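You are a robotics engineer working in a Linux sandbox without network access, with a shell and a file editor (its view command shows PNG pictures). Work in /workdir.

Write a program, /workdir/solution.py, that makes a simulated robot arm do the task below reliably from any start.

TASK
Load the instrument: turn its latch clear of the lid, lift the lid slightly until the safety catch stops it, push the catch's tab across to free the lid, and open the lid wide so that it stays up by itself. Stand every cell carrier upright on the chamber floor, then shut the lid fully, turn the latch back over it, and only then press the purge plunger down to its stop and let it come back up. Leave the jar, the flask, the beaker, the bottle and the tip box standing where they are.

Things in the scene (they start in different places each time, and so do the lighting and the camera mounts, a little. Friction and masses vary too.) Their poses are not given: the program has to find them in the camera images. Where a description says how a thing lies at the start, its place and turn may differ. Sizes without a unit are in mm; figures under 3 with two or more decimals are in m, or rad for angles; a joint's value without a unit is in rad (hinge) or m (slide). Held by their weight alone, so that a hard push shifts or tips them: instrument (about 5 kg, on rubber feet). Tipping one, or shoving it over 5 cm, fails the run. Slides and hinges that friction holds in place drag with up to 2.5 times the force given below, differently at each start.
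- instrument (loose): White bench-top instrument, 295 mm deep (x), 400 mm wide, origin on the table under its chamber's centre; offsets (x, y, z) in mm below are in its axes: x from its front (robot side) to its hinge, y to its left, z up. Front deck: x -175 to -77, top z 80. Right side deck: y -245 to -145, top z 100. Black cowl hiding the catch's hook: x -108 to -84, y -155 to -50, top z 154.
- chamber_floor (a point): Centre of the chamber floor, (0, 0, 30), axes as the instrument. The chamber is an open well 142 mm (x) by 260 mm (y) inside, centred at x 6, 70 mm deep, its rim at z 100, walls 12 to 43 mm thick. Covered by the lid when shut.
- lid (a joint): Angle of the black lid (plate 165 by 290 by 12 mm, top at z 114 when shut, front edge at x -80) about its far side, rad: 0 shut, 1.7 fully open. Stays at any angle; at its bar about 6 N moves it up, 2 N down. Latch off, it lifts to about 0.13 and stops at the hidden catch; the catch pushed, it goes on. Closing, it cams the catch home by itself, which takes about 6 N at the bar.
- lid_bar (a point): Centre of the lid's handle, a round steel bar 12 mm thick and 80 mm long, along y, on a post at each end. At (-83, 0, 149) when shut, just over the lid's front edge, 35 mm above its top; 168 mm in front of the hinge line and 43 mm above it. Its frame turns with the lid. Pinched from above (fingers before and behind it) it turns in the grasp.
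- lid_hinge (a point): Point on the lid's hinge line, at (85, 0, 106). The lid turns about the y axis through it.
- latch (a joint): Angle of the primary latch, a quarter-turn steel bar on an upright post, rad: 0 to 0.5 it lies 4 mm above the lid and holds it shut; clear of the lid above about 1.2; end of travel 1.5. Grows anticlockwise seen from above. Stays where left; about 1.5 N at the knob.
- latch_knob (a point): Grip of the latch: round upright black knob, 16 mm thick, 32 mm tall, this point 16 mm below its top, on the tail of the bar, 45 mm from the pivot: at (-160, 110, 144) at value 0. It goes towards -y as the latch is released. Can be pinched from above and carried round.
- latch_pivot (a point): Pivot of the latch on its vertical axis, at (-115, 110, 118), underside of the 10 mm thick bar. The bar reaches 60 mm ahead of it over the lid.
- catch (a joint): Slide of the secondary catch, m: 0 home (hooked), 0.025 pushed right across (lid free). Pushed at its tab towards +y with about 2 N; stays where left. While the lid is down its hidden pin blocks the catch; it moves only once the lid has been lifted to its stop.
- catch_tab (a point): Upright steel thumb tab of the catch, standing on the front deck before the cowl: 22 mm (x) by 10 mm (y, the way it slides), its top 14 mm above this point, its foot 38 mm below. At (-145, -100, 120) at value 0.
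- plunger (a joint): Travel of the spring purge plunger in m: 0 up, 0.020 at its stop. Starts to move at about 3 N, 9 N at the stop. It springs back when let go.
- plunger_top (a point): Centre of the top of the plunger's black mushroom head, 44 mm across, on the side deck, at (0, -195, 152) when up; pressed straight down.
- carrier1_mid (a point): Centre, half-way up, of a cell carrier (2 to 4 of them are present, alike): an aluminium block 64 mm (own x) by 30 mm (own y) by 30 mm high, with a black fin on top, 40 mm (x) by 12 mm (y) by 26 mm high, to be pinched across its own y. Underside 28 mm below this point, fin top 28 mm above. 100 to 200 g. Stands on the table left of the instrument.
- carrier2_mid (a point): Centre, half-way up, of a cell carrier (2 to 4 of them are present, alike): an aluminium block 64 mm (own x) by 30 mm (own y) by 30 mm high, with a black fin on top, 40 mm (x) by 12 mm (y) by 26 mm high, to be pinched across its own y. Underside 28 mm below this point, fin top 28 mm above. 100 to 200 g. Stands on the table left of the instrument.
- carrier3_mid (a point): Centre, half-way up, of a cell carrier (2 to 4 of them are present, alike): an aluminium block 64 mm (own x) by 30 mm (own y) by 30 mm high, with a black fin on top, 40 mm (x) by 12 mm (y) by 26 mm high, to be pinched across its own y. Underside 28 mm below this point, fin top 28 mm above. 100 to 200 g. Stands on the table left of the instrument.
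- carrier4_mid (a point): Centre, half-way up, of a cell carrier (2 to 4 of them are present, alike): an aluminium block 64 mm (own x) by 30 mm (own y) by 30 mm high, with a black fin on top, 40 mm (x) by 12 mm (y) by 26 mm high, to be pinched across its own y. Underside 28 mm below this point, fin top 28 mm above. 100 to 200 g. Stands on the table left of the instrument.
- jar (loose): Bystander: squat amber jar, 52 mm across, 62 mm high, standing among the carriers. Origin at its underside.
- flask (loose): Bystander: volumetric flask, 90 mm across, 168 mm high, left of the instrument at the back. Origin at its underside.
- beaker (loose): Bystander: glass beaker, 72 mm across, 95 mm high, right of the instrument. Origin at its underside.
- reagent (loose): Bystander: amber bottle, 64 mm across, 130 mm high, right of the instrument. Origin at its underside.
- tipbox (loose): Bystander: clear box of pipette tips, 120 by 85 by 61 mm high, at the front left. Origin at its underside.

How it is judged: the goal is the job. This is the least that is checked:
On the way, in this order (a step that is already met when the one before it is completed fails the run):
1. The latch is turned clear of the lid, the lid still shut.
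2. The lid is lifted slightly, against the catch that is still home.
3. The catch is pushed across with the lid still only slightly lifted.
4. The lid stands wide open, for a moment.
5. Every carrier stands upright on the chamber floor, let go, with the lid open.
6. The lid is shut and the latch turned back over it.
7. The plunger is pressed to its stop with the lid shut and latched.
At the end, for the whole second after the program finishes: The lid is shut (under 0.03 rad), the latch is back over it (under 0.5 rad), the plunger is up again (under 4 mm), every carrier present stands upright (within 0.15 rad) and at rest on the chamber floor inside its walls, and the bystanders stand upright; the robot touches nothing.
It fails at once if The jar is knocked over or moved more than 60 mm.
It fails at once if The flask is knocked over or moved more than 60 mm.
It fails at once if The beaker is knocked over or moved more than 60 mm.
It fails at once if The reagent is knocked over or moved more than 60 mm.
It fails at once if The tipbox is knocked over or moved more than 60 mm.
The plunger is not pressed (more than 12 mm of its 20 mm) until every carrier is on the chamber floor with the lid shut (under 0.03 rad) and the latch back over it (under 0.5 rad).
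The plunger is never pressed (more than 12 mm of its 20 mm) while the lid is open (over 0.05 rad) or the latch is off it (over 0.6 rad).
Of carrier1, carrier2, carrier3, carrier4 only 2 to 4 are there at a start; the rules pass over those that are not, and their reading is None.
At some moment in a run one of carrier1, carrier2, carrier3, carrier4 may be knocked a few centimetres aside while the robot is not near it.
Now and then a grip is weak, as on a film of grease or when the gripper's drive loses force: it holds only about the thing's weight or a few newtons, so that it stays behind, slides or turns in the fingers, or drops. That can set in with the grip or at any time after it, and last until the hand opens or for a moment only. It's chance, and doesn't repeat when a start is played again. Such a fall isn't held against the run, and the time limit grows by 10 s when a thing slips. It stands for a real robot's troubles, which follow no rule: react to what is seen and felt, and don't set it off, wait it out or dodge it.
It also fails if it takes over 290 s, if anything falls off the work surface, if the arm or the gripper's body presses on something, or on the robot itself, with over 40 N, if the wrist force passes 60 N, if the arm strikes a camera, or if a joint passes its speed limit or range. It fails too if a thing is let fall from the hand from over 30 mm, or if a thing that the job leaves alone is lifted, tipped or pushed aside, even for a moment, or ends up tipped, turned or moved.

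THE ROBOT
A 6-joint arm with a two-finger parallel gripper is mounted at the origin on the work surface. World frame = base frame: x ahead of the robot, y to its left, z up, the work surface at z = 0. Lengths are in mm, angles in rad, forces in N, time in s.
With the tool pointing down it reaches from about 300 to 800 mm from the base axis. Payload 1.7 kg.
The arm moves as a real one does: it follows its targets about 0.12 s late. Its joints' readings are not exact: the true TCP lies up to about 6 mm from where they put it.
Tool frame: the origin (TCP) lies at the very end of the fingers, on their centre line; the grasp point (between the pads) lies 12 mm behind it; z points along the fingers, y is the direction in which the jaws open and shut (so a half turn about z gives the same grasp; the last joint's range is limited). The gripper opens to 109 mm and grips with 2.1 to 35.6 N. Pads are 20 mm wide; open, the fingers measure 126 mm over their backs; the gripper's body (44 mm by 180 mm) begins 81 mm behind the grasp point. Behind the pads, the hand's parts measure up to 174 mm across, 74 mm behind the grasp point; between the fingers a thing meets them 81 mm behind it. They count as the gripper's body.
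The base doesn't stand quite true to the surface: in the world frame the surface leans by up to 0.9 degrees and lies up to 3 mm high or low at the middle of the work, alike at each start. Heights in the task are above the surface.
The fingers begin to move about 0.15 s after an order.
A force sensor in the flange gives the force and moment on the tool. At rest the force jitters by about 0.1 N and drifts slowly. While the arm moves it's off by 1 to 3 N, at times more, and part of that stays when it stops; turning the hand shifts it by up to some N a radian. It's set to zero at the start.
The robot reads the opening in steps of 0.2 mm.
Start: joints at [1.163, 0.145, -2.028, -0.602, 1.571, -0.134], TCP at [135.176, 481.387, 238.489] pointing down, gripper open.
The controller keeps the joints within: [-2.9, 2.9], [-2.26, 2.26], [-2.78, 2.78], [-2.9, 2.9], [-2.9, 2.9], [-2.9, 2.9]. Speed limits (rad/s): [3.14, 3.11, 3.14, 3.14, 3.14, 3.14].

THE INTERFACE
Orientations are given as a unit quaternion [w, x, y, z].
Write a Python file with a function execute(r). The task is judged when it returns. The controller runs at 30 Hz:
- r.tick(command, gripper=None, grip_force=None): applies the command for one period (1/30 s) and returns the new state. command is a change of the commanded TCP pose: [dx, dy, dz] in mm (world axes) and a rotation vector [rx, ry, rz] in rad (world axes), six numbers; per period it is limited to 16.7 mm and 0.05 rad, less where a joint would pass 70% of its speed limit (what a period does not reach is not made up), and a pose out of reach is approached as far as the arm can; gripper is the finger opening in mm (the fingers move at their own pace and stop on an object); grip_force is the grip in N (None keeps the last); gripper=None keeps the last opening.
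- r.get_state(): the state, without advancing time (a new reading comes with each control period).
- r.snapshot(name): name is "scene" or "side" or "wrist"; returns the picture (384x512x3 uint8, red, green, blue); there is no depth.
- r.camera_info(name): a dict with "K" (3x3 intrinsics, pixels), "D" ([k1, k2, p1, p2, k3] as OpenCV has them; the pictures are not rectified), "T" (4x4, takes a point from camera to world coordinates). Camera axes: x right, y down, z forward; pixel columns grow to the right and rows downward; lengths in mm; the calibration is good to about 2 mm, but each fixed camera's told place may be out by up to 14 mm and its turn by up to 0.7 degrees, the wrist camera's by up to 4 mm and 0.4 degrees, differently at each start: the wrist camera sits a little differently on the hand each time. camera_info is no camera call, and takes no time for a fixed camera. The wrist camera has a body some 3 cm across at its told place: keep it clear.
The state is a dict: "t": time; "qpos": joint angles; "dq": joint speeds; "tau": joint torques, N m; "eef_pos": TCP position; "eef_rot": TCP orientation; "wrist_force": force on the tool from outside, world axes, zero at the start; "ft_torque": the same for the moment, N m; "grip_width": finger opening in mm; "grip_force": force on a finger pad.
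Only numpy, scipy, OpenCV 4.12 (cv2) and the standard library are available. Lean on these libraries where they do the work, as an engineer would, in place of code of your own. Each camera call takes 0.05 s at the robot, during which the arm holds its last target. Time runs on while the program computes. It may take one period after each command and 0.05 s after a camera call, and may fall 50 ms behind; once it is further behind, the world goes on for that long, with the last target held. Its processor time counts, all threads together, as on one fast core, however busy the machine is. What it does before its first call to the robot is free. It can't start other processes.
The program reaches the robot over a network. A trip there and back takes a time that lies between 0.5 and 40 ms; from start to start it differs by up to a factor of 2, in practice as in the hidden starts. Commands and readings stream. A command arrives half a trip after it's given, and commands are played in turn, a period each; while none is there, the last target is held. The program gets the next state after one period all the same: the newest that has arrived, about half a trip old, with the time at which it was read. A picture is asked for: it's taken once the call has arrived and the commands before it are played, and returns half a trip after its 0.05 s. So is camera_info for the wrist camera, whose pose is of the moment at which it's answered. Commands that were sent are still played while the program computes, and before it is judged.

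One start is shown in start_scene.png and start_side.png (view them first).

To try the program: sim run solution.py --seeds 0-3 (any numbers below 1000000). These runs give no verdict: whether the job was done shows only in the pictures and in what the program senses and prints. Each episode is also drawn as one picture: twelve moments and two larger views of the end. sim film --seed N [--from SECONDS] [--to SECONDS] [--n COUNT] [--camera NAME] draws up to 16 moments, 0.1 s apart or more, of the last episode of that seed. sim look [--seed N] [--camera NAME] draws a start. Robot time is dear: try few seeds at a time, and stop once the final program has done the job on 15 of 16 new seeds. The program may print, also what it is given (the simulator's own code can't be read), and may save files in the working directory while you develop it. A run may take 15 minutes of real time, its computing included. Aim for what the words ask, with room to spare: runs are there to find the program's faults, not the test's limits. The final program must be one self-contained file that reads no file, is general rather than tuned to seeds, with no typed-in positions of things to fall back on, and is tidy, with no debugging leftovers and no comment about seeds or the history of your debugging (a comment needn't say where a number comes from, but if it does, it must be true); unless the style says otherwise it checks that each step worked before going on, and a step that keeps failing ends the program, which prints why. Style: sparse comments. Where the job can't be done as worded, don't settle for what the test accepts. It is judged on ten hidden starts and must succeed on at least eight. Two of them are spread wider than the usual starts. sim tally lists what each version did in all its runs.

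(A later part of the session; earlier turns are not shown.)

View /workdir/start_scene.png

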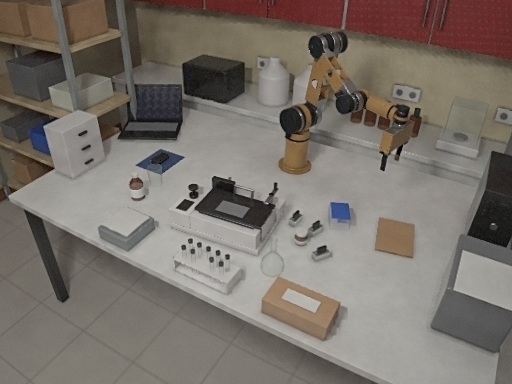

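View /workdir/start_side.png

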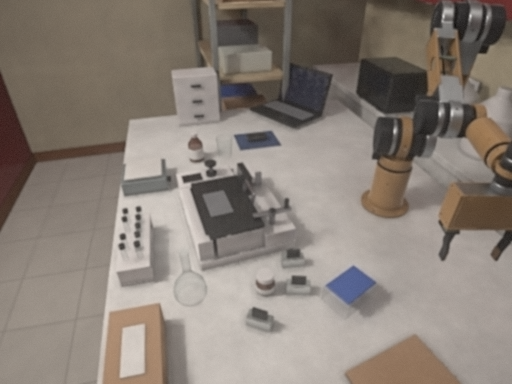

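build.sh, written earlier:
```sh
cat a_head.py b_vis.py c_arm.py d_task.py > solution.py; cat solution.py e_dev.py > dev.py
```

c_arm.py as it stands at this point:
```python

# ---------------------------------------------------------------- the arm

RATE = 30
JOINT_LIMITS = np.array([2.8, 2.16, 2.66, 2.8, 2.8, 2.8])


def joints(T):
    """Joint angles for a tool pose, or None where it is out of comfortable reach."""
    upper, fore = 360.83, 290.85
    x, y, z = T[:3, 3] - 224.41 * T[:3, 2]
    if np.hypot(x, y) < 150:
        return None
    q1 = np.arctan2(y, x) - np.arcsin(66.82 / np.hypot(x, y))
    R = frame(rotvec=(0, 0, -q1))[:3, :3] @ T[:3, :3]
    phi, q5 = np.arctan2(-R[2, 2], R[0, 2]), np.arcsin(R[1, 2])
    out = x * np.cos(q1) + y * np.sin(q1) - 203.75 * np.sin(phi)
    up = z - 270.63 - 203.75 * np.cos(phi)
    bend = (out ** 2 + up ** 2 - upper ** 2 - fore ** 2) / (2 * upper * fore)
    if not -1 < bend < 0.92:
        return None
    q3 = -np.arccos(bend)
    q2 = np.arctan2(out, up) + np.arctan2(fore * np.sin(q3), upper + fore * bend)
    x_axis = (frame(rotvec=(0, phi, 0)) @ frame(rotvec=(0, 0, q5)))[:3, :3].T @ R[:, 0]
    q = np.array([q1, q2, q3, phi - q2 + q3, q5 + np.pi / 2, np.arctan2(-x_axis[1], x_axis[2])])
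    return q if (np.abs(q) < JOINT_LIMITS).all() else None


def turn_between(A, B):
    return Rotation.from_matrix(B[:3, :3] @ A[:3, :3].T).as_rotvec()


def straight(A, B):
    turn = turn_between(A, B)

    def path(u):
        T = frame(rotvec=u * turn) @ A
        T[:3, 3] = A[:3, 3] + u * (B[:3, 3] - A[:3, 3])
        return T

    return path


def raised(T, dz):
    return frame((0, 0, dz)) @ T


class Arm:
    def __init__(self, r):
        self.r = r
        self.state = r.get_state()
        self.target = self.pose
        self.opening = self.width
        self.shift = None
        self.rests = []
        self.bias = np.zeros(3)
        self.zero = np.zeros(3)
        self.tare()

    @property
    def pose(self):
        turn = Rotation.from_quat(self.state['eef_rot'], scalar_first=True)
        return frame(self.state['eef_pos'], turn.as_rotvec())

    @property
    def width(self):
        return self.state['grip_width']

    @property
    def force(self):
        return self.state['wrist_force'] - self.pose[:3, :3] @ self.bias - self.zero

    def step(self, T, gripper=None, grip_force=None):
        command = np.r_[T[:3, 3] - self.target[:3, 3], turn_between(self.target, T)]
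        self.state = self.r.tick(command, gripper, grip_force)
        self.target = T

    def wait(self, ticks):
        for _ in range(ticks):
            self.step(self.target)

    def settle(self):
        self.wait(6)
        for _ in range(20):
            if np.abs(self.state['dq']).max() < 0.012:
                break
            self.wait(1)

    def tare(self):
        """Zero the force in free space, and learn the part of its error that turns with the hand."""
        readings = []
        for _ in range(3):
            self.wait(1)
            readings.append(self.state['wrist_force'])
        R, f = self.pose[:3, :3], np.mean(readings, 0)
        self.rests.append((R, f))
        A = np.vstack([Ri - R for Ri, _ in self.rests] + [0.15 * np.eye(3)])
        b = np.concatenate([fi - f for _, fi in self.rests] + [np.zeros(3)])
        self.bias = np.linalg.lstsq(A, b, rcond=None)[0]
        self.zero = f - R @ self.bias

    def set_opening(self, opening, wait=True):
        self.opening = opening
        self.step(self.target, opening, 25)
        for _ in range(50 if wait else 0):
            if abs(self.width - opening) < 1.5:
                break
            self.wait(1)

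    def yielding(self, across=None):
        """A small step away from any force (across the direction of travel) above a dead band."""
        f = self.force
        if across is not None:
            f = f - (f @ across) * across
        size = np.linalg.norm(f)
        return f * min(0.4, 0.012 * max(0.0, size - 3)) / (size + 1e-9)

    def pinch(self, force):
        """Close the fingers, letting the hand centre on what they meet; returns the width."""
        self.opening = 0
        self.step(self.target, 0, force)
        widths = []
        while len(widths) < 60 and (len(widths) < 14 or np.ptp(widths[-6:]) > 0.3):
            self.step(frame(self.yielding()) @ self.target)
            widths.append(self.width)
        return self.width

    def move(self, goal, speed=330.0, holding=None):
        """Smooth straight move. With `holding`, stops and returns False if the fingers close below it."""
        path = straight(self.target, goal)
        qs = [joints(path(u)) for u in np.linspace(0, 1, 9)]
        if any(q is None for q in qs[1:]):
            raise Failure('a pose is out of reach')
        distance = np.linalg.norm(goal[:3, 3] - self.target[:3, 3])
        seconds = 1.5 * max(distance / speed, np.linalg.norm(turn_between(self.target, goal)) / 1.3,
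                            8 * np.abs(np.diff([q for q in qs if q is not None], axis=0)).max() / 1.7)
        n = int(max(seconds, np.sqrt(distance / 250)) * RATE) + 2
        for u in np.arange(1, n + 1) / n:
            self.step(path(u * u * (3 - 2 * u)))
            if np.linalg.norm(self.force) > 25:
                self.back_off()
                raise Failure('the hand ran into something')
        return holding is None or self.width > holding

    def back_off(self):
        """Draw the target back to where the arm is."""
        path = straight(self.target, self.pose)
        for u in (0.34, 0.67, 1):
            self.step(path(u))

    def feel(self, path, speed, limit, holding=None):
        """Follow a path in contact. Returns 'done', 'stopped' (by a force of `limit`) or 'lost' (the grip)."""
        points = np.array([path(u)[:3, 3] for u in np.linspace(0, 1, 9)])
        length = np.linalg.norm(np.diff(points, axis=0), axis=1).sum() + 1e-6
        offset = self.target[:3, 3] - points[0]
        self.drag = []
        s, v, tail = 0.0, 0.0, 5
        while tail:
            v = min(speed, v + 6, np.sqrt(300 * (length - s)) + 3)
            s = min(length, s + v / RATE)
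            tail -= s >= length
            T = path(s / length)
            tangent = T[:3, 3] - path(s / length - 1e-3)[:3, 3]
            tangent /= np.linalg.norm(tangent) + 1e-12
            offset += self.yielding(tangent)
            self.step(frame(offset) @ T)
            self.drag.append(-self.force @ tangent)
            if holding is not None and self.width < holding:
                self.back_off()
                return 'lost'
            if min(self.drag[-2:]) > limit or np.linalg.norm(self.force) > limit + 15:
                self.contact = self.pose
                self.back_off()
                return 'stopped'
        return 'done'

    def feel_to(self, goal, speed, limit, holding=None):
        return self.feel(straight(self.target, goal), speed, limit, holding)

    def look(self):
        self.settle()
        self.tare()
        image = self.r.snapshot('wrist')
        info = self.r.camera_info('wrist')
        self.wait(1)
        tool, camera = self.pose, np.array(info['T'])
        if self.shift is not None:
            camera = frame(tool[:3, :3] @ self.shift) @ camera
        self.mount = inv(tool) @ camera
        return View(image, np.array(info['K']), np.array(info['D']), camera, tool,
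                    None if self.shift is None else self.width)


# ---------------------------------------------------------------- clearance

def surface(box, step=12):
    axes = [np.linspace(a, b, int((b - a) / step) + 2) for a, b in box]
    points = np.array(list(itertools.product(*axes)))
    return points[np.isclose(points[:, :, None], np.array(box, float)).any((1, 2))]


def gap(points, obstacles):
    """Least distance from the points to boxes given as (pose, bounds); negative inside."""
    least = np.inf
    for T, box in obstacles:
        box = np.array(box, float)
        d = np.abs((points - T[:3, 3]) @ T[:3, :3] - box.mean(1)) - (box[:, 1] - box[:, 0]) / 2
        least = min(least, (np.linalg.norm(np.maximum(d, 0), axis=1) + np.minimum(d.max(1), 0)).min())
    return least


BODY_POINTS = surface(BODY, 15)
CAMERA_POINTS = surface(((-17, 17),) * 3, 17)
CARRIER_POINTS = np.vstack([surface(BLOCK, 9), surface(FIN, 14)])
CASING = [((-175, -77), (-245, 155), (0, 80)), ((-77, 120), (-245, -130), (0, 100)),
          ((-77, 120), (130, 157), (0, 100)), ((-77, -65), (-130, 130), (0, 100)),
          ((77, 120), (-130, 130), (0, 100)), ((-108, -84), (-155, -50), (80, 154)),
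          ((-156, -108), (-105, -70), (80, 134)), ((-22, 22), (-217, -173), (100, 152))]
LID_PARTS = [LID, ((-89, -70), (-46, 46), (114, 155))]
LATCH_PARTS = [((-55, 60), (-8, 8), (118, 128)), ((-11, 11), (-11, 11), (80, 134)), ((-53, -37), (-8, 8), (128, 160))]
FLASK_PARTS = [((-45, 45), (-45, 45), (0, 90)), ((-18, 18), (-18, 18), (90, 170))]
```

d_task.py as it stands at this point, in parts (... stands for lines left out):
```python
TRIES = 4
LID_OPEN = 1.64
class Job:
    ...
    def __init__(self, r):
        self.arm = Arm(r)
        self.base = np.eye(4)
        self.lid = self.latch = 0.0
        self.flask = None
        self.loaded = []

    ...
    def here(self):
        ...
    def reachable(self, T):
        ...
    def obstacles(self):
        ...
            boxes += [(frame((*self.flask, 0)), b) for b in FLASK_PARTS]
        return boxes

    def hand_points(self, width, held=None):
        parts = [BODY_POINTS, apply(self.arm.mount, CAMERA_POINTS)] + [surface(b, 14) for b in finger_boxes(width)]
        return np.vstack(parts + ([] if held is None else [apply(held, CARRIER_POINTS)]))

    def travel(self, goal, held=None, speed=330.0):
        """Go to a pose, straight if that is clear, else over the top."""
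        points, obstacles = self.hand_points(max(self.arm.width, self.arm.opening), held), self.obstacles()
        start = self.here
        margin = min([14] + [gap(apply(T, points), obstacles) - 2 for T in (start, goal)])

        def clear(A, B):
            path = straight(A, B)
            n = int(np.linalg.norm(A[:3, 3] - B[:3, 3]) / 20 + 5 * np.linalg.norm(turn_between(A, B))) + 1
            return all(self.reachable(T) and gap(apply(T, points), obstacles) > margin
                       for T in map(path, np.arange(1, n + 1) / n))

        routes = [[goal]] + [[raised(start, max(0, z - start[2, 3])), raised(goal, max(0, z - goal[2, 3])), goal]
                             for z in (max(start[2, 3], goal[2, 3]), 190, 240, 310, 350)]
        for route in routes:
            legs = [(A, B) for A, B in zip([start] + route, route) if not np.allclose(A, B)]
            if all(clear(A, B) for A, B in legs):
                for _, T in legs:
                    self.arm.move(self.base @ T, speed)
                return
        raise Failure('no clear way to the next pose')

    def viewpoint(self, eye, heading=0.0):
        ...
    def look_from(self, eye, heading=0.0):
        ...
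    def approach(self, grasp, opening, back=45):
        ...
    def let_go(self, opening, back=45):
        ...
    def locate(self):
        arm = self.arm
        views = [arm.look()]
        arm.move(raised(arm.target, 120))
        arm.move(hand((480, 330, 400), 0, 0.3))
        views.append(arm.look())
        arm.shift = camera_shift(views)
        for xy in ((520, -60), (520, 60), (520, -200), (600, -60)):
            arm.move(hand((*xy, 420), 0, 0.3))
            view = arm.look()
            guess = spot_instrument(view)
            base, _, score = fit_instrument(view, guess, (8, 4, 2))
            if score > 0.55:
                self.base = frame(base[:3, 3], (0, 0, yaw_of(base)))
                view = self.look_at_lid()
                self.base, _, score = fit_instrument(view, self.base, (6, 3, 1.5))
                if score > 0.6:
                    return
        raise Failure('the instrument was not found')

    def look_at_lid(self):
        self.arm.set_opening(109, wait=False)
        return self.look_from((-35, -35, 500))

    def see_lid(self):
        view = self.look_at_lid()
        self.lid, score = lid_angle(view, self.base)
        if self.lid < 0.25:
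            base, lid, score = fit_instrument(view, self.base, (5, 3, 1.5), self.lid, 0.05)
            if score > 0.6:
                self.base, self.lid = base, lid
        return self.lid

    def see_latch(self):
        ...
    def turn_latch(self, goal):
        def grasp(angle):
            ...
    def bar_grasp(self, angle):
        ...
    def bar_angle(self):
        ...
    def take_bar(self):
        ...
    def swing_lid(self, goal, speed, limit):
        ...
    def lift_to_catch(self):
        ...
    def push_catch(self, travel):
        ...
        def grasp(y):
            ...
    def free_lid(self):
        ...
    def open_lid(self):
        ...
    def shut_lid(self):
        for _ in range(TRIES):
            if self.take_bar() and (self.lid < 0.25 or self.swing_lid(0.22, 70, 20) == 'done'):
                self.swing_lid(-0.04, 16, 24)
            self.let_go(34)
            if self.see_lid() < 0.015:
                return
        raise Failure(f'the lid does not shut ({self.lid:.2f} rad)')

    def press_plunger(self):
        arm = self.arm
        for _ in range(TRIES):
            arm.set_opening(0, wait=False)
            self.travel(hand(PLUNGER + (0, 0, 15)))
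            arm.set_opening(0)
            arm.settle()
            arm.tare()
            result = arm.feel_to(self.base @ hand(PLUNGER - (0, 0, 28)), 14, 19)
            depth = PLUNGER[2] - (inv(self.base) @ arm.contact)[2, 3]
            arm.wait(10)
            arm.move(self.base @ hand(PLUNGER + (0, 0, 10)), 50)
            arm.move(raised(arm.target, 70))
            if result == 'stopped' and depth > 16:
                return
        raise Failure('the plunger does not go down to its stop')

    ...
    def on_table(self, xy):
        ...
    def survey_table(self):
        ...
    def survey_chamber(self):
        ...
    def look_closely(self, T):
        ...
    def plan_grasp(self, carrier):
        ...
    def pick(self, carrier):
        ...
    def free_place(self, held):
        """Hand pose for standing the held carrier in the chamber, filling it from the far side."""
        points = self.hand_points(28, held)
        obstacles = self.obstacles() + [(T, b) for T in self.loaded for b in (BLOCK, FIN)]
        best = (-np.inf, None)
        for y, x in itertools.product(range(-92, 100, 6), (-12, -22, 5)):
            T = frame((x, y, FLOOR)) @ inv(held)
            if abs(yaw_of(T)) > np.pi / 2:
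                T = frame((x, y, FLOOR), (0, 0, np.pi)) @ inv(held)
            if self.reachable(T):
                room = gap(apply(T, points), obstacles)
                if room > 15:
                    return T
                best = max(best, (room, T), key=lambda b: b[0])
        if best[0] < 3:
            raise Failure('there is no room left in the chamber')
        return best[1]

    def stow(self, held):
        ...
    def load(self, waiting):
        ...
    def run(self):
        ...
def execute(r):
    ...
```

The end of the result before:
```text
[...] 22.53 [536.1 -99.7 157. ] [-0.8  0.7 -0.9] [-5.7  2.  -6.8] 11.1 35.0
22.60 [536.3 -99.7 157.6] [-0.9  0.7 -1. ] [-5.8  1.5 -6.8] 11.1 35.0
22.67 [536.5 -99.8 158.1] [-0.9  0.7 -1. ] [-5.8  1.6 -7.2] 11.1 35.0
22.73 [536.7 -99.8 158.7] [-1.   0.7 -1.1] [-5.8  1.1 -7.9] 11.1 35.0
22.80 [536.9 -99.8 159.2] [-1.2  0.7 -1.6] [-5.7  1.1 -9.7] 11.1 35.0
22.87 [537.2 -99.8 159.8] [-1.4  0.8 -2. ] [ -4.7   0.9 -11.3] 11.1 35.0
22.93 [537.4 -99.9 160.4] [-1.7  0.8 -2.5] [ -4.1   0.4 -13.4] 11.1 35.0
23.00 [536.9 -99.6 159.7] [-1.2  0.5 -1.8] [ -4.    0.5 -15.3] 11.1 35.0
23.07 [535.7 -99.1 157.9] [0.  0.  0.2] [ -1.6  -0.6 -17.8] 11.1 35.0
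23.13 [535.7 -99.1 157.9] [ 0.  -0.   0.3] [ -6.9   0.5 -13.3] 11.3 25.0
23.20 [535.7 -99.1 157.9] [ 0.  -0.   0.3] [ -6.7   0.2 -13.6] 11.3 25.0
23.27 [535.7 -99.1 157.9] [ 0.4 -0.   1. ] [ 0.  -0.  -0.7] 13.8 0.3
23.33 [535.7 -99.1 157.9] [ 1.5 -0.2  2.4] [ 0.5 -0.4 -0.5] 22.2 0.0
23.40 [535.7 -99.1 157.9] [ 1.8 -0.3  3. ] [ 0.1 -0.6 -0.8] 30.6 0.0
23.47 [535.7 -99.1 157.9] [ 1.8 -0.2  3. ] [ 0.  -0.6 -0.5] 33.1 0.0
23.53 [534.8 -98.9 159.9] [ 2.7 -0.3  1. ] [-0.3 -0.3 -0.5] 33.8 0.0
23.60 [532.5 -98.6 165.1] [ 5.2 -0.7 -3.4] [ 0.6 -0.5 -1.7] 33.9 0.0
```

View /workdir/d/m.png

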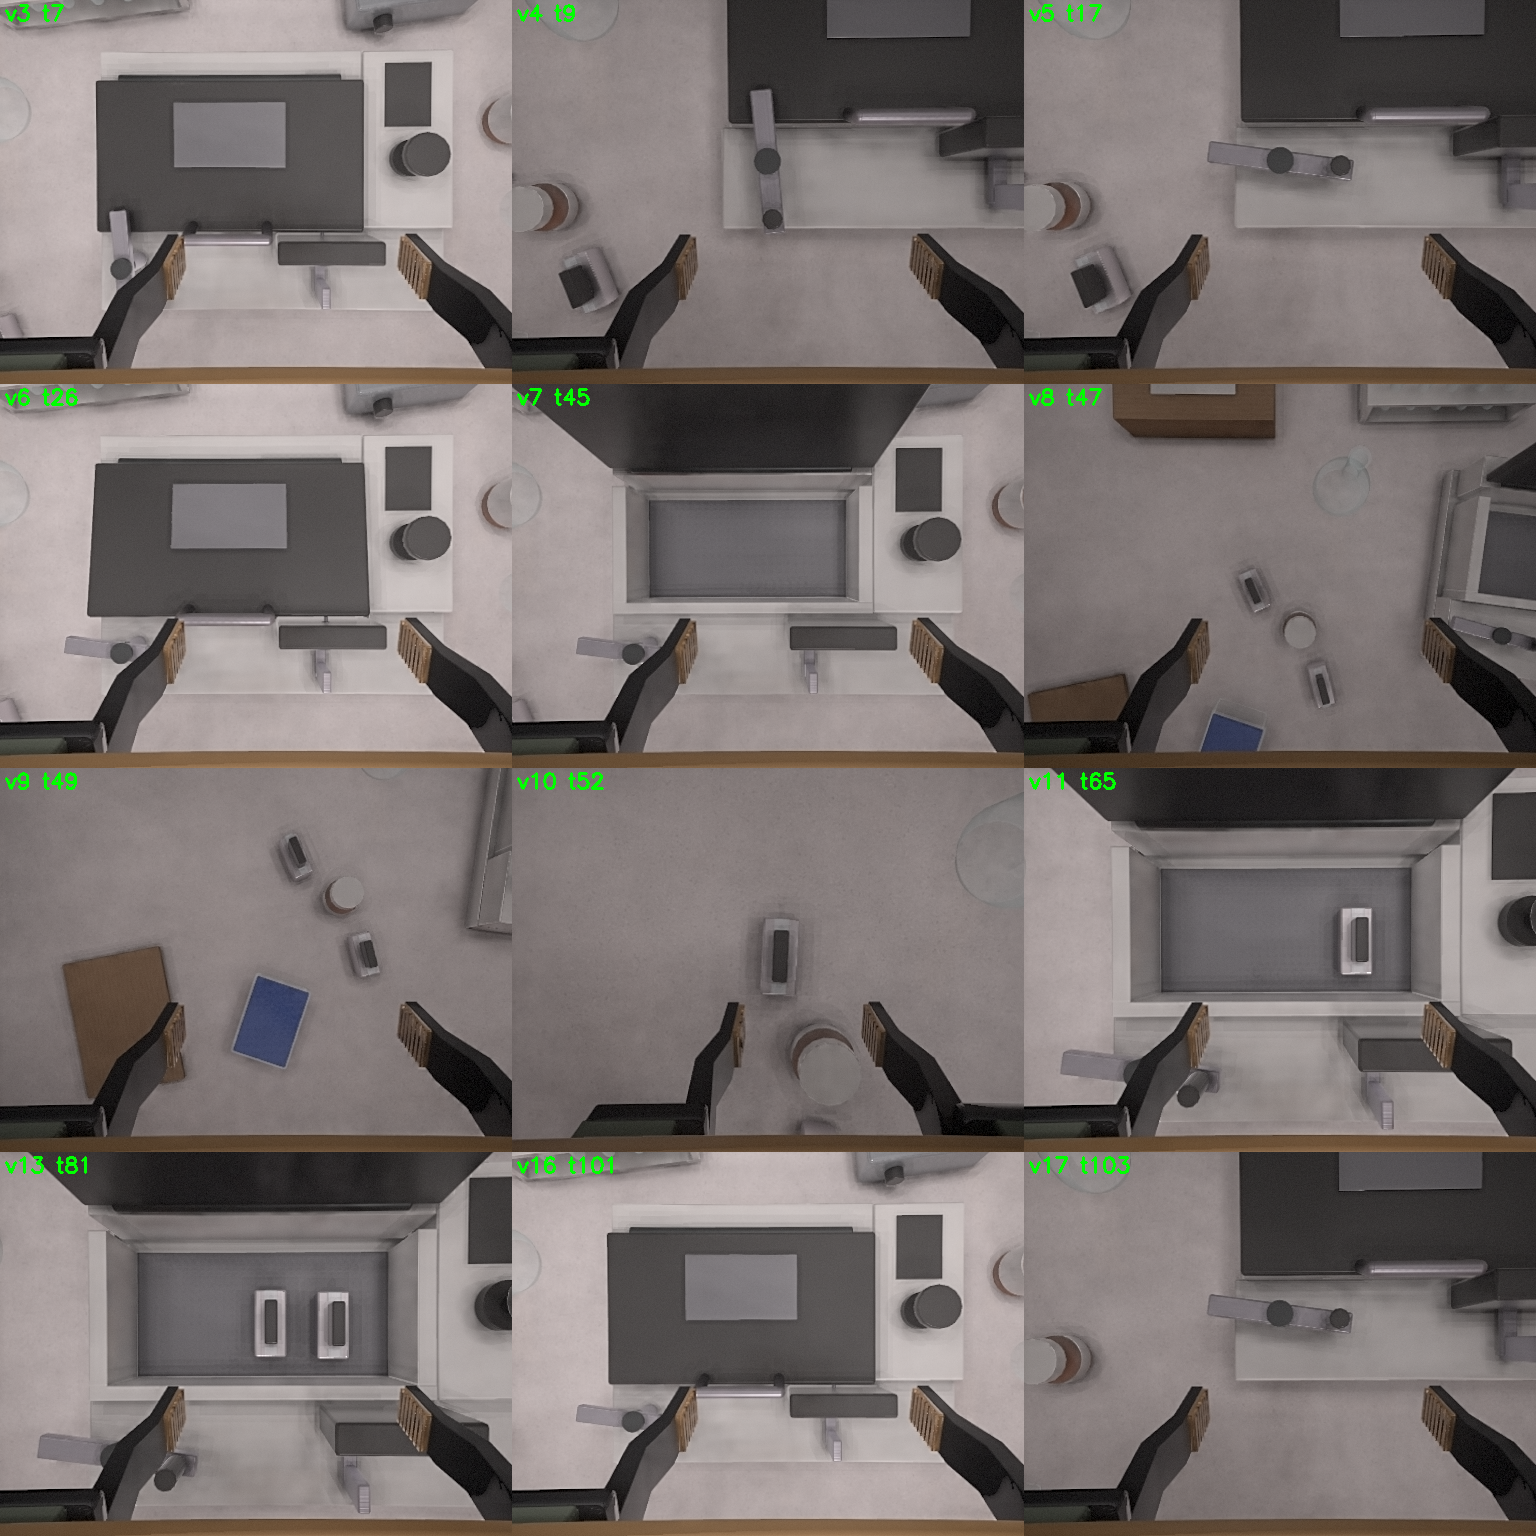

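```bash
cd /workdir; python3 - <<'E'
s=open('c_arm.py').read()
s=s.replace('''        """Draw the target back to where the arm is."""
        path = straight(self.target, self.pose)
        for u in (0.34, 0.67, 1):
            self.step(path(u))
''','''        """Draw the target back to where the arm is, then ease off what force is left."""
        path = straight(self.target, self.pose)
        for u in (0.5, 1):
            self.step(path(u))
        self.wait(2)
        for _ in range(20):
            if np.linalg.norm(self.force) < 5:
                break
            self.step(frame(np.clip(0.025 * self.force, -0.5, 0.5)) @ self.target)
''')
s=s.replace('''speed=330.0, holding=None):
        """Smooth straight move. With `holding`, stops and returns False if the fingers close below it."""''','''speed=330.0):
        """Smooth straight move through free space."""''').replace("        return holding is None or self.width > holding\n","")
s=s.replace("        self.bias = np.zeros(3)\n","        self.bias = np.zeros(3)\n        self.drag, self.contact, self.mount = [], self.pose, None\n")
open('c_arm.py','w').write(s)
s=open('d_task.py').read()
s=s.replace('''                if score > 0.6:
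                    return
''','''                if score > 0.6:
                    self.lid_zero = fit_instrument(view, self.base, (3, 1.5), 0.0, 0.05)[1]
                    return
''')
s=s.replace("self.lid = self.latch = 0.0","self.lid = self.lid_zero = self.latch = 0.0\n        self.lean = 1.0")
s=s.replace("return self.look_from((-35, -35, 500))","return self.look_from((-35, -35, 500) if self.lid < 0.5 else (40, -10, 560))")
s=s.replace('''            base, lid, score = fit_instrument(view, self.base, (5, 3, 1.5), self.lid, 0.05)
            if score > 0.6:
                self.base, self.lid = base, lid
''','''            _, lid, score = fit_instrument(view, self.base, (5, 3, 1.5), self.lid, 0.05)
            if score > 0.6:
                self.lid = lid - self.lid_zero
''')
s=s.replace("range(-92, 100, 6)","range(-88, 100, 4)").replace("if room > 15:","if room > 11:")
s=s.replace("self.swing_lid(-0.04, 16, 24)","self.swing_lid(-0.05, 16, 22)")
s=s.replace("14, 19)","12, 15)").replace("depth > 16","depth > 12").replace("            arm.wait(10)\n","")
open('d_task.py','w').write(s)
E
sh build.sh; time sim run dev.py --seeds 7-9; for f in $(ls -t d/runs/*.txt | head -3); do echo $f; grep -v "done drag med -\?0" $f | cut -c1-190; done
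```

```text
seed 7: ran (172.42 s, 5.33 s of it while the program computed)
  peaks (forces smoothed over 0.04 s; joint_speed as a share of its limit): {'wrist_N': 30.22, 'joint_speed': 0.44}
  printed:
    Done.
    d/runs/229850_26585 t 171.1
seed 8: ran (171.12 s, 5.77 s of it while the program computed)
  peaks (forces smoothed over 0.04 s; joint_speed as a share of its limit): {'wrist_N': 26.72, 'joint_speed': 0.46}
  printed:
    Done.
    d/runs/229843_61565 t 169.8
seed 9: ran (157.98 s, 3.85 s of it while the program computed)
  peaks (forces smoothed over 0.04 s; joint_speed as a share of its limit): {'wrist_N': 27.59, 'joint_speed': 0.45}
  printed:
    Done.
    d/runs/229833_77306 t 156.6
seed 7 drawn, picture: /workdir/pics/film_13_7.png
seed 8 drawn, picture: /workdir/pics/film_13_8.png
seed 9 drawn, picture: /workdir/pics/film_13_9.png
3 run
d/runs/229850_26585.txt
   3.5-   3.5 camera_shift -> [1.77 1.71 0.19] v1
   5.8-   5.8 fit_instrument -> [T[ 604.2 -100.6    0.3]y-0.04,-0.000,0.918] v2
   7.4-   7.4 fit_instrument -> [T[ 605.  -101.    -0.2]y-0.04,-0.000,0.931] v3
   7.4-   7.4 fit_instrument -> [T[ 605.  -101.1   -0.1]y-0.04,-0.009,0.932] v3
   8.8-   8.8 latch_angle -> [0.120,0.846] v4
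  11.1-  11.6 pinch -> 15.456 F[ 0.22 -0.68 -0.71]
  11.6-  13.4 feel -> done drag med 1.3 max 5.5 F[-5.72 -1.15  3.86] w15.5 at [-120.9   66.5  140.1]
  16.6-  16.6 latch_angle -> [1.480,0.780] v5
   7.4-  16.6 turn_latch -> None 
  20.0-  20.6 pinch -> 11.088 F[ 1.96  1.19 -2.84]
  20.6-  21.4 feel -> done drag med 7.5 max 8.7 F[-6.59  1.89 -5.7 ] w11.1 at [-72.5   0.6 149.2]
  20.6-  21.4 swing_lid -> done lid 0.080
  21.4-  23.7 feel -> stopped drag med 8.5 max 14.9 F[  3.78  -4.57 -12.29] w11.1 at [-69.    0.8 158.3]
  21.4-  23.7 swing_lid -> stopped lid 0.139
  26.9-  26.9 lid_angle -> [0.135,0.849] v6
  26.9-  26.9 fit_instrument -> [T[ 605.8 -101.2   -0.1]y-0.04,0.125,0.892] v6
  29.5-  30.1 pinch -> 9.912 F[ 1.88 -0.93 -3.03]
  30.1-  32.7 feel -> stopped drag med 3.2 max 11.6 F[-3.57  0.96  5.64] w9.9 at [-145.1  -74.4  117.2]
  26.9-  33.8 push_catch -> 25.425 
  37.8-  38.3 pinch -> 11.088 F[ 0.89  0.42 -1.3 ]
  38.3-  39.7 feel -> done drag med 7.9 max 9.7 F[-5.52  1.16 -5.88] w11.1 at [-57.3   0.7 183.9]
  38.3-  39.7 swing_lid -> done lid 0.300
  39.7-  43.4 feel -> done drag med 7.8 max 10.5 F[-5.87  3.14  2.43] w11.1 at [143.5   2.2 265.9]
  39.7-  43.4 swing_lid -> done lid 1.640
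  46.7-  46.7 lid_angle -> [1.635,0.754] v7
  33.8-  46.7 open_lid -> None 
  49.1-  49.1 find_carriers -> [[T[-97.  422.4  -0.3]y2.93,0.752],[T[  2.7 289.6  -0.2]y2.77,0.657],[T[ 23.7 360.7  -0.3]y2.58,0.621],[T[-138.   282.    -0.1]y0.44,0.576]] v8
  49.1-  49.1 find_flask -> [145.48 330.54] v8
  50.9-  50.9 find_carriers -> [[T[ 19.7 362.6   0. ]y2.59,0.685],[T[ -0.2 290.8   0.2]y2.75,0.670],[T[-101.9  421.7   -0.2]y2.97,0.650],[T[-140.1  284.     0. ]y0.32,0.642]] v9
  53.6-  53.6 find_carriers -> [[T[  5.1 290.    0.6]y2.77,0.796],[T[ 25.1 362.2  -0.8]y2.56,0.620]] v10
  55.9-  57.2 feel -> stopped drag med -0.1 max 6.3 F[-0.32 -0.01  4.22] w25.0 at [  6.9 291.   31.9]
  57.3-  57.8 pinch -> 11.760 F[1.67 0.38 1.86]
  57.8-  58.7 feel -> done drag med 1.4 max 2.4 F[ 1.25 -0.61 -1.46] w11.8 at [  6.3 291.1  63.3]
  53.6-  58.7 pick -> T[-7.  -0.  34.3]y3.14 
  58.7-  58.7 free_place -> T[-12. -72.  65.]y-0.00 
  63.6-  64.5 feel -> stopped drag med 1.1 max 7.0 F[0.98 0.15 3.63] w11.8 at [-11.5 -71.6  71.1]
  58.7-  65.5 stow -> None 
  66.7-  66.7 find_carriers -> [[T[-11.6 -72.1  30.2]y0.02,0.681]] v11
  69.6-  69.6 find_carriers -> [[T[-136.3  282.5   -0.6]y0.42,0.707]] v12
  71.9-  73.0 feel -> stopped drag med 0.5 max 7.1 F[-1.67 -0.22  4.44] w25.0 at [-134.6  283.6   31. ]
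  73.1-  73.6 pinch -> 11.928 F[-0.42  0.02  0.88]
  73.6-  74.4 feel -> lost drag med 0.5 max 1.1 F[ 0.13 -1.05 -0.92] w0.5 at [-135.1  283.9   61.1]
  69.6-  75.5 pick -> None 
  77.3-  77.3 find_carriers -> [[T[ 24.2 361.9   0.6]y2.57,0.776]] v13
  79.5-  80.8 feel -> stopped drag med -0.0 max 5.1 F[-0.27 -0.23  4.33] w25.0 at [ 26.  362.9  31.8]
  81.0-  81.5 pinch -> 11.928 F[1.42 0.36 1.62]
  81.5-  82.3 feel -> lost drag med 0.5 max 1.1 F[ 0.52 -0.44 -1.13] w0.5 at [ 25.5 363.1  62.6]
  77.3-  83.4 pick -> None 
  84.8-  84.8 find_carriers -> [[T[-95.8 422.1  -0.8]y2.93,0.765]] v14
  87.2-  88.4 feel -> stopped drag med 0.5 max 6.5 F[-0.78 -1.11  3.65] w25.0 at [-94.2 423.5  31.1]
  88.5-  89.0 pinch -> 11.760 F[ 0.17 -0.92  1.5 ]
  84.8-  89.9 pick -> T[-7.  -0.  34.3]y3.14 
  89.9-  89.9 free_place -> T[-12. -20.  65.]y-0.00 
  95.3-  96.2 feel -> stopped drag med 0.4 max 7.6 F[ 0.18 -0.38  3.29] w11.8 at [-11.4 -19.7  70.6]
  89.9-  97.2 stow -> None 
  98.5-  98.5 find_carriers -> [[T[-11.6 -20.   30. ]y-0.00,0.920],[T[-11.7 -72.4  30. ]y0.02,0.709]] v15
 101.5- 101.5 find_carriers -> [[T[ 25.1 361.4  -0.1]y2.59,0.619],[T[-137.1  283.1   -0.1]y0.43,0.574]] v16
 103.2- 103.2 find_carriers -> [[T[ 24.7 361.6  -0.3]y2.60,0.679],[T[-139.3  284.6   -0.1]y0.35,0.616]] v17
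 105.6- 105.6 find_carriers -> [[T[-135.8  283.7   -0.4]y0.43,0.712]] v18
 107.9- 109.0 feel -> stopped drag med -0.2 max 7.4 F[-0.85  0.11  4.03] w25.0 at [-133.8  284.8   30.9]
 109.1- 109.6 pinch -> 11.760 F[ 0.29 -0.73  2.78]
 109.6- 110.5 feel -> done drag med 2.2 max 3.6 F[-1.02  0.42 -2.21] w11.8 at [-134.5  284.9   61.8]
 105.6- 110.5 pick -> T[-7.  -0.  34.3]y-0.00 
 110.5- 110.5 free_place -> T[-12.  32.  65.]y-0.00 
 115.1- 116.0 feel -> stopped drag med 0.6 max 5.2 F[ 0.57 -0.16  2.66] w11.8 at [-11.5  32.3  69.6]
 110.5- 117.1 stow -> None 
 118.2- 118.2 find_carriers -> [[T[-11.5 -19.9  30.1]y0.01,0.922],[T[-11.8  32.2  29.5]y0.01,0.728],[T[-11.6 -72.3  30.3]y0.02,0.697]] v19
 121.1- 121.1 find_carriers -> [[T[ 25.6 362.9   0. ]y2.58,0.781]] v20
 123.3- 124.6 feel -> stopped drag med 0.0 max 6.3 F[-1.52 -0.4   4.6 ] w25.0 at [ 27.6 364.1  31.7]
 124.8- 125.3 pinch -> 11.760 F[ 0.36 -0.09  1.74]
 125.3- 126.1 feel -> done drag med 1.5 max 2.1 F[ 0.04 -0.52 -1.63] w11.8 at [ 26.8 364.1  63.1]
 121.1- 126.1 pick -> T[-7.  -0.  34.3]y3.14 
 126.1- 126.1 free_place -> T[-12.  84.  65.]y-0.00 
 130.7- 131.7 feel -> stopped drag med 0.0 max 8.7 F[-0.37 -0.03  3.97] w11.8 at [-10.3  84.3  69.7]
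 126.1- 132.7 stow -> None 
 133.9- 133.9 find_carriers -> [[T[-11.5 -20.   30.1]y-0.00,0.913],[T[-11.7 -72.3  30.2]y0.02,0.718],[T[-9.8 84.5 29.2]y0.02,0.706],[T[-11.5  10.   30. ]y-0.00,0.499]] v21
 136.9- 136.9 find_carriers -> [] v22
 138.6- 138.6 find_carriers -> [] v23
 143.1- 143.6 pinch -> 11.088 F[ 3.01 -0.52  4.72]
 143.6- 147.6 feel -> done drag med 6.1 max 8.2 F[ 2.7  -0.66  3.22] w11.1 at [-62.3  -1.1 175.3]
 143.6- 147.6 swing_lid -> done lid 0.220
 147.6- 151.4 feel -> stopped drag med 5.4 max 24.9 F[1.31 1.92 6.18] w11.1 at [-75.9  -1.8 137.4]
 147.6- 151.4 swing_lid -> stopped lid 0.011
 154.6- 154.6 lid_angle -> [0.000,0.894] v24
 154.6- 154.6 fit_instrument -> [T[ 605.7 -100.6    0.2]y-0.04,-0.009,0.923] v24
 138.6- 154.6 shut_lid -> None 
 156.4- 156.4 latch_angle -> [1.480,0.782] v25
 159.7- 160.3 pinch -> 15.456 F[-0.37  0.1   1.24]
 160.3- 162.2 feel -> done drag med -2.4 max 0.2 F[-2.36  1.97  0.84] w15.5 at [-161.1  107.3  139.2]
 164.2- 164.2 latch_angle -> [0.080,0.880] v26
 154.6- 164.2 turn_latch -> None 
 166.2- 169.9 feel -> stopped drag med 4.3 max 19.8 F[-3.3   1.29  7.39] w0.5 at [   0.4 -194.8  141. ]
 164.2- 171.1 press_plunger -> None 
d/runs/229843_61565.txt
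   3.5-   3.5 camera_shift -> [2.75 2.27 0.28] v1
   5.8-   5.8 fit_instrument -> [T[593.7 -92.3   0.1]y0.07,-0.000,0.921] v2
   7.3-   7.3 fit_instrument -> [T[595.  -92.6  -0.5]y0.07,-0.000,0.934] v3
   7.3-   7.3 fit_instrument -> [T[595.1 -92.7  -0.2]y0.07,-0.010,0.936] v3
   8.8-   8.8 latch_angle -> [0.100,0.809] v4
  10.9-  11.5 pinch -> 15.456 F[ 1.36 -0.57 -0.26]
  11.5-  13.3 feel -> done drag med 3.9 max 7.6 F[-7.22  9.7   6.1 ] w15.5 at [-121.1   67.4  139.7]
  16.4-  16.4 latch_angle -> [1.480,0.708] v5
   7.3-  16.4 turn_latch -> None 
  19.9-  20.4 pinch -> 11.088 F[-6.96  1.4   0.51]
  20.4-  21.3 feel -> done drag med 8.2 max 10.1 F[-2.3  -0.11 -9.28] w11.1 at [-72.9   0.6 149.1]
  20.4-  21.3 swing_lid -> done lid 0.080
  21.3-  23.5 feel -> stopped drag med 9.7 max 16.8 F[  4.39  -3.88 -11.03] w11.1 at [-69.2   0.7 158. ]
  21.3-  23.5 swing_lid -> stopped lid 0.137
  26.8-  26.8 lid_angle -> [0.105,0.885] v6
  26.8-  26.8 fit_instrument -> [T[595.6 -92.8   0.2]y0.07,0.120,0.929] v6
  29.4-  30.0 pinch -> 9.912 F[ 1.79 -1.47 -2.56]
  30.0-  32.5 feel -> stopped drag med 2.8 max 12.4 F[-3.15 -0.23  3.16] w9.9 at [-145.3  -74.9  117.3]
  26.8-  33.7 push_catch -> 24.396 
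  37.6-  38.2 pinch -> 11.088 F[-0.26  0.07 -0.32]
  38.2-  39.6 feel -> done drag med 9.3 max 10.4 F[-6.35  0.88 -7.84] w11.1 at [-57.    0.7 184. ]
  38.2-  39.6 swing_lid -> done lid 0.300
  39.6-  43.3 feel -> done drag med 9.4 max 11.3 F[-7.81  2.85  1.14] w11.1 at [143.8   3.3 264.5]
  39.6-  43.3 swing_lid -> done lid 1.640
  46.6-  46.6 lid_angle -> [1.650,0.660] v7
  33.7-  46.6 open_lid -> None 
  48.9-  48.9 find_carriers -> [[T[ 94.2 375.4  -0.3]y2.77,0.730],[T[-71.3 353.2  -0.1]y2.70,0.613],[T[-159.8  334.6    0.2]y2.54,0.600],[T[-221.6  472.1   -0. ]y2.94,0.535]] v8
  48.9-  48.9 find_flask -> [162.54 292.39] v8
  50.8-  50.8 find_carriers -> [[T[ 92.  372.8   0. ]y2.73,0.707],[T[-226.4  466.7   -0.3]y2.99,0.624],[T[-161.4  332.4   -0. ]y2.48,0.619],[T[-70.3 354.2  -0.1]y2.72,0.607]] v9
  53.0-  53.0 find_carriers -> [[T[-67.6 354.3  -0.6]y2.73,0.772]] v10
  55.4-  56.4 feel -> stopped drag med 0.1 max 6.7 F[-0.2  -0.12  3.39] w25.0 at [-65.8 355.5  32.3]
  56.6-  57.1 pinch -> 11.760 F[ 1.57 -0.11  3.66]
  57.1-  57.9 feel -> done drag med 2.2 max 3.1 F[ 0.04  0.32 -2.56] w11.8 at [-66.4 355.4  63.2]
  53.0-  57.9 pick -> T[-7.  -0.  34.3]y3.14 
  57.9-  57.9 free_place -> T[-12. -72.  65.]y-0.00 
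  63.2-  64.1 feel -> stopped drag med 0.1 max 7.4 F[ 0.63 -1.17  3.13] w11.8 at [-11.3 -71.7  70.7]
  57.9-  65.2 stow -> None 
  66.4-  66.4 find_carriers -> [[T[-11.6 -73.2  29.3]y-0.00,0.763]] v11
  69.3-  69.3 find_carriers -> [[T[ 92.4 376.4  -0.6]y2.76,0.722]] v12
  71.4-  72.7 feel -> stopped drag med 0.6 max 6.2 F[-0.4   0.63  4.19] w25.0 at [ 94.3 377.4  32.7]
  72.9-  73.4 pinch -> 11.760 F[0.15 0.31 2.73]
  69.3-  74.2 pick -> T[-7.  -0.  34.3]y3.14 
  74.2-  74.2 free_place -> T[-12. -20.  65.]y-0.00 
  79.4-  80.3 feel -> stopped drag med 0.2 max 7.9 F[-0.39 -0.23  1.49] w11.8 at [-11.3 -19.7  71.3]
  74.2-  81.3 stow -> None 
  82.5-  82.5 find_carriers -> [[T[-11.8 -20.9  29.2]y-0.01,0.940],[T[-11.8 -73.2  29.6]y-0.01,0.702]] v13
  85.4-  85.4 find_carriers -> [[T[-160.4  333.5   -0. ]y2.47,0.827]] v14
  87.7-  88.6 feel -> stopped drag med 0.9 max 7.5 F[-0.17 -0.07  4.34] w25.0 at [-158.6  334.5   32. ]
  88.8-  89.3 pinch -> 11.760 F[0.78 0.5  3.75]
  85.4-  90.1 pick -> T[-7.  -0.  34.3]y3.14 
  90.1-  90.1 free_place -> T[-12.  32.  65.]y-0.00 
  95.1-  96.1 feel -> stopped drag med -0.1 max 7.7 F[0.02 0.57 2.72] w11.8 at [-10.5  32.1  69.4]
  90.1-  97.1 stow -> None 
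  98.4-  98.4 find_carriers -> [[T[-11.7 -20.8  29.1]y-0.01,0.942],[T[-9.5 31.  29.2]y-0.00,0.760],[T[-11.7 -73.1  29.6]y-0.00,0.722]] v15
 101.9- 101.9 find_carriers -> [[T[-224.1  467.5   -0.7]y3.00,0.764]] v16
 102.9- 103.9 feel -> stopped drag med -0.0 max 17.0 F[1.91 0.64 1.71] w25.0 at [-220.6  470.5   57.4]
 101.9- 104.7 pick -> None 
 107.0- 107.0 find_carriers -> [[T[-225.5  471.6   -0. ]y2.84,0.566]] v17
 108.7- 108.7 find_carriers -> [[T[-227.2  467.2   -0.2]y3.00,0.695]] v18
 110.8- 110.8 find_carriers -> [[T[-224.2  467.5   -0.8]y2.99,0.752]] v19
 111.8- 112.8 feel -> stopped drag med 0.2 max 15.8 F[-0.12 -1.75  4.41] w25.0 at [-220.9  470.3   56.9]
 110.8- 113.6 pick -> None 
 115.9- 115.9 find_carriers -> [[T[-221.3  470.1   -0. ]y2.85,0.635]] v20
 117.6- 117.6 find_carriers -> [[T[-227.2  467.2   -0.2]y2.98,0.719]] v21
 119.7- 119.7 find_carriers -> [[T[-224.3  467.4   -1.2]y2.99,0.773]] v22
 121.9- 122.8 feel -> stopped drag med 0.3 max 6.3 F[-0.46 -1.86  3.75] w25.0 at [-222.9  468.7   31.8]
 123.0- 123.5 pinch -> 11.760 F[0.65 0.82 3.58]
 123.5- 124.3 feel -> done drag med 2.1 max 2.7 F[ 0.5  -0.01 -2.43] w11.8 at [-223.4  468.3   62.5]
 119.7- 124.3 pick -> T[-7.  -0.  34.3]y3.14 
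 124.3- 124.3 free_place -> T[-12.  84.  65.]y-0.00 
 130.0- 131.0 feel -> stopped drag med 0.4 max 6.4 F[0.1  0.5  3.19] w11.8 at [-10.4  84.1  69.3]
 124.3- 132.0 stow -> None 
 133.3- 133.3 find_carriers -> [[T[-9.6 31.3 29.3]y-0.00,0.907],[T[-9.6 83.8 29.2]y-0.00,0.754],[T[-11.5   0.5  30.2]y-0.04,0.595],[T[-11.6 -43.2  29.6]y0.01,0.510]] v23
 136.3- 136.3 find_carriers -> [] v24
 137.9- 137.9 find_carriers -> [] v25
 142.5- 143.0 pinch -> 11.088 F[ 3.38 -0.88 -0.73]
 143.0- 147.0 feel -> done drag med 7.9 max 9.8 F[-0.32 -3.17  6.98] w11.1 at [-61.5  -2.2 177.2]
 143.0- 147.0 swing_lid -> done lid 0.220
 147.0- 150.1 feel -> done drag med 7.4 max 21.5 F[-6.96  0.09 22.86] w11.1 at [-75.8  -2.7 136.5]
 147.0- 150.1 swing_lid -> done lid -0.050
 153.4- 153.4 lid_angle -> [0.000,0.908] v26
 153.4- 153.4 fit_instrument -> [T[595.5 -92.1   0.3]y0.07,-0.008,0.932] v26
 137.9- 153.4 shut_lid -> None 
 155.0- 155.0 latch_angle -> [1.480,0.735] v27
 158.4- 158.9 pinch -> 15.456 F[-6.04 -0.16  7.8 ]
 158.9- 160.8 feel -> done drag med -1.1 max 1.7 F[-1.88 -0.6  -0.53] w15.5 at [-162.   106.3  139.4]
 162.8- 162.8 latch_angle -> [0.100,0.791] v28
 153.4- 162.8 turn_latch -> None 
 164.8- 168.5 feel -> stopped drag med 4.7 max 19.1 F[-3.81  0.49  6.85] w0.5 at [   0.4 -194.9  140.2]
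 162.8- 169.8 press_plunger -> None 
d/runs/229833_77306.txt
   3.5-   3.5 camera_shift -> [ 1.48 -0.85 -0.21] v1
   5.8-   5.8 fit_instrument -> [T[ 580.6 -172.1    3.6]y0.07,-0.000,0.897] v2
   7.5-   7.5 fit_instrument -> [T[ 581.7 -173.     1.7]y0.07,-0.000,0.910] v3
   7.5-   7.5 fit_instrument -> [T[ 581.7 -173.1    2. ]y0.07,-0.012,0.911] v3
   8.9-   8.9 latch_angle -> [0.240,0.770] v4
  11.1-  11.6 pinch -> 15.456 F[-0.84  0.68  0.15]
  11.6-  13.3 feel -> done drag med 5.1 max 8.2 F[-5.16  9.22  3.87] w15.5 at [-121.    67.5  139.8]
  16.4-  16.4 latch_angle -> [1.480,0.723] v5
   7.5-  16.4 turn_latch -> None 
  19.9-  20.4 pinch -> 11.088 F[-7.85  2.46 -3.9 ]
  20.4-  21.3 feel -> done drag med 7.9 max 10.6 F[-5.82 -1.67 -7.36] w11.1 at [-73.3   0.5 148.8]
  20.4-  21.3 swing_lid -> done lid 0.080
  21.3-  23.5 feel -> stopped drag med 9.4 max 17.1 F[  9.87  -4.41 -17.25] w11.1 at [-70.5   0.7 157.5]
  21.3-  23.5 swing_lid -> stopped lid 0.132
  26.8-  26.8 lid_angle -> [0.105,0.865] v6
  26.8-  26.8 fit_instrument -> [T[ 582.6 -173.5    2.5]y0.07,0.117,0.910] v6
  29.4-  30.0 pinch -> 9.912 F[ 2.26 -2.31 -2.83]
  30.0-  32.5 feel -> stopped drag med 3.6 max 13.0 F[-6.43  2.34  6.91] w9.9 at [-145.2  -75.4  117.2]
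  26.8-  33.6 push_catch -> 24.591 
  37.5-  38.1 pinch -> 11.088 F[-13.74   5.07  -0.28]
  38.1-  39.5 feel -> done drag med 9.4 max 10.4 F[-7.27 -0.74 -6.59] w11.1 at [-58.1   0.7 182.8]
  38.1-  39.5 swing_lid -> done lid 0.300
  39.5-  43.2 feel -> done drag med 9.5 max 11.5 F[-7.87  2.51  0.59] w11.1 at [142.9   2.8 263.9]
  39.5-  43.2 swing_lid -> done lid 1.640
  46.5-  46.5 lid_angle -> [1.650,0.710] v7
  33.6-  46.5 open_lid -> None 
  49.2-  49.2 find_carriers -> [[T[-173.9  390.9   -0.1]y0.24,0.570],[T[ 19.8 443.4   0.1]y0.51,0.558]] v8
  49.2-  49.2 find_flask -> [176.01 355.05] v8
  50.9-  50.9 find_carriers -> [[T[-176.4  390.1   -0.2]y0.23,0.678],[T[-252.4  522.1   -0. ]y2.32,0.658],[T[ 17.7 444.1  -0.1]y0.40,0.645],[T[-96.1 466.2   0.2]y0.66,0.517]] v9
  53.2-  53.2 find_carriers -> [[T[ 19.2 445.   -0.4]y0.41,0.798]] v10
  55.5-  56.8 feel -> stopped drag med -0.6 max 6.9 F[-0.21 -0.88  3.66] w25.0 at [ 21.4 446.3  30.2]
  57.0-  57.5 pinch -> 11.760 F[ 1.49 -0.17  1.48]
  57.5-  58.3 feel -> done drag med 1.8 max 2.6 F[ 0.    0.81 -2.28] w11.8 at [ 20.9 445.9  61.3]
  53.2-  58.3 pick -> T[-7.  -0.  34.3]y-0.00 
  58.3-  58.3 free_place -> T[-12. -72.  65.]y-0.00 
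  64.1-  65.1 feel -> stopped drag med 0.4 max 6.8 F[ 0.58 -1.63  3.88] w11.8 at [-11.2 -71.6  69.9]
  58.3-  66.1 stow -> None 
  67.4-  67.4 find_carriers -> [[T[-12.4 -72.1  29.1]y0.00,0.718]] v11
  70.2-  70.2 find_carriers -> [[T[-174.4  389.7   -0.9]y0.22,0.742]] v12
  73.3-  74.4 feel -> stopped drag med 1.0 max 8.4 F[0.01 0.16 2.05] w25.0 at [-172.7  390.5   29.6]
  74.5-  75.0 pinch -> 11.760 F[1.08 0.39 3.77]
  70.2-  75.9 pick -> T[-7.  -0.  34.3]y-0.00 
  75.9-  75.9 free_place -> T[-12. -20.  65.]y-0.00 
  81.3-  82.3 feel -> stopped drag med 0.6 max 6.8 F[-1.32  1.23  4.47] w11.8 at [-11.4 -19.7  68.7]
  75.9-  83.4 stow -> None 
  84.5-  84.5 find_carriers -> [[T[-12.2 -20.   29.2]y-0.00,0.909],[T[-12.4 -72.2  29.2]y-0.00,0.640]] v13
  87.6-  87.6 find_carriers -> [[T[-97.9 470.6  -0.3]y0.69,0.767]] v14
  89.8-  91.0 feel -> stopped drag med -0.4 max 6.7 F[-1.62 -0.12  2.81] w25.0 at [-96.  471.6  29.7]
  91.2-  91.7 pinch -> 11.760 F[0.75 1.25 0.13]
  91.7-  92.5 feel -> done drag med 2.6 max 3.6 F[-0.08  1.03 -2.63] w11.8 at [-96.7 471.2  60.5]
  87.6-  92.5 pick -> T[-7.  -0.  34.3]y-0.00 
  92.5-  92.5 free_place -> T[-12.  32.  65.]y-0.00 
  98.1-  99.1 feel -> stopped drag med 0.8 max 6.8 F[1.2  0.12 3.65] w11.8 at [-11.5  32.4  68.6]
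  92.5- 100.1 stow -> None 
 101.2- 101.2 find_carriers -> [[T[-12.2 -20.   29.2]y0.00,0.909],[T[-12.7 -72.1  29.5]y0.00,0.710],[T[-11.3  32.3  29.2]y-0.01,0.597]] v15
 105.7- 105.7 find_carriers -> [[T[-252.8  521.4   -0.9]y2.31,0.812]] v16
 108.0- 109.0 feel -> stopped drag med 0.7 max 8.4 F[-1.23 -1.11  4.46] w25.0 at [-251.3  523.    29.2]
 109.2- 109.7 pinch -> 11.760 F[-0.6   0.2   0.65]
 105.7- 110.5 pick -> T[-7.  -0.  34.3]y3.14 
 110.5- 110.5 free_place -> T[-12.  84.  65.]y-0.00 
 116.4- 117.5 feel -> stopped drag med -0.5 max 6.1 F[-1.39  0.23  2.24] w11.8 at [-11.   84.2  67.1]
 110.5- 118.6 stow -> None 
 119.8- 119.8 find_carriers -> [[T[-12.3 -20.   29.2]y0.00,0.911],[T[-12.4 -72.1  29.4]y0.01,0.735],[T[-9.9 83.9 29.1]y0.00,0.639],[T[-11.2  32.3  29.2]y-0.01,0.611]] v17
 123.1- 123.1 find_carriers -> [] v18
 124.6- 124.6 find_carriers -> [] v19
 129.3- 129.9 pinch -> 11.088 F[-2.27  0.31 -0.59]
 129.9- 133.8 feel -> done drag med 8.0 max 9.9 F[-0.46 -2.3   7.55] w11.1 at [-61.8  -1.9 177.7]
 129.9- 133.8 swing_lid -> done lid 0.220
 133.8- 136.9 feel -> done drag med 6.9 max 15.9 F[-5.29  0.48 16.67] w11.1 at [-76.9  -2.4 136. ]
 133.8- 136.9 swing_lid -> done lid -0.050
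 140.2- 140.2 lid_angle -> [0.015,0.876] v20
 140.2- 140.2 fit_instrument -> [T[ 582.6 -173.     2.5]y0.07,-0.011,0.917] v20
 124.6- 140.2 shut_lid -> None 
 141.9- 141.9 latch_angle -> [1.500,0.804] v21
 145.2- 145.7 pinch -> 15.456 F[-15.6    2.38  17.35]
 145.7- 147.6 feel -> done drag med 1.4 max 4.6 F[ 0.62 -1.23 -1.82] w15.5 at [-161.8  106.7  139.3]
 149.6- 149.6 latch_angle -> [0.060,0.752] v22
 140.2- 149.6 turn_latch -> None 
 151.6- 155.4 feel -> stopped drag med 4.2 max 18.1 F[-3.37  0.62  7.35] w0.5 at [   0.2 -195.2  139.6]
 149.6- 156.6 press_plunger -> None 

real	1m52.152s
user	0m0.023s
sys	0m0.004s
```

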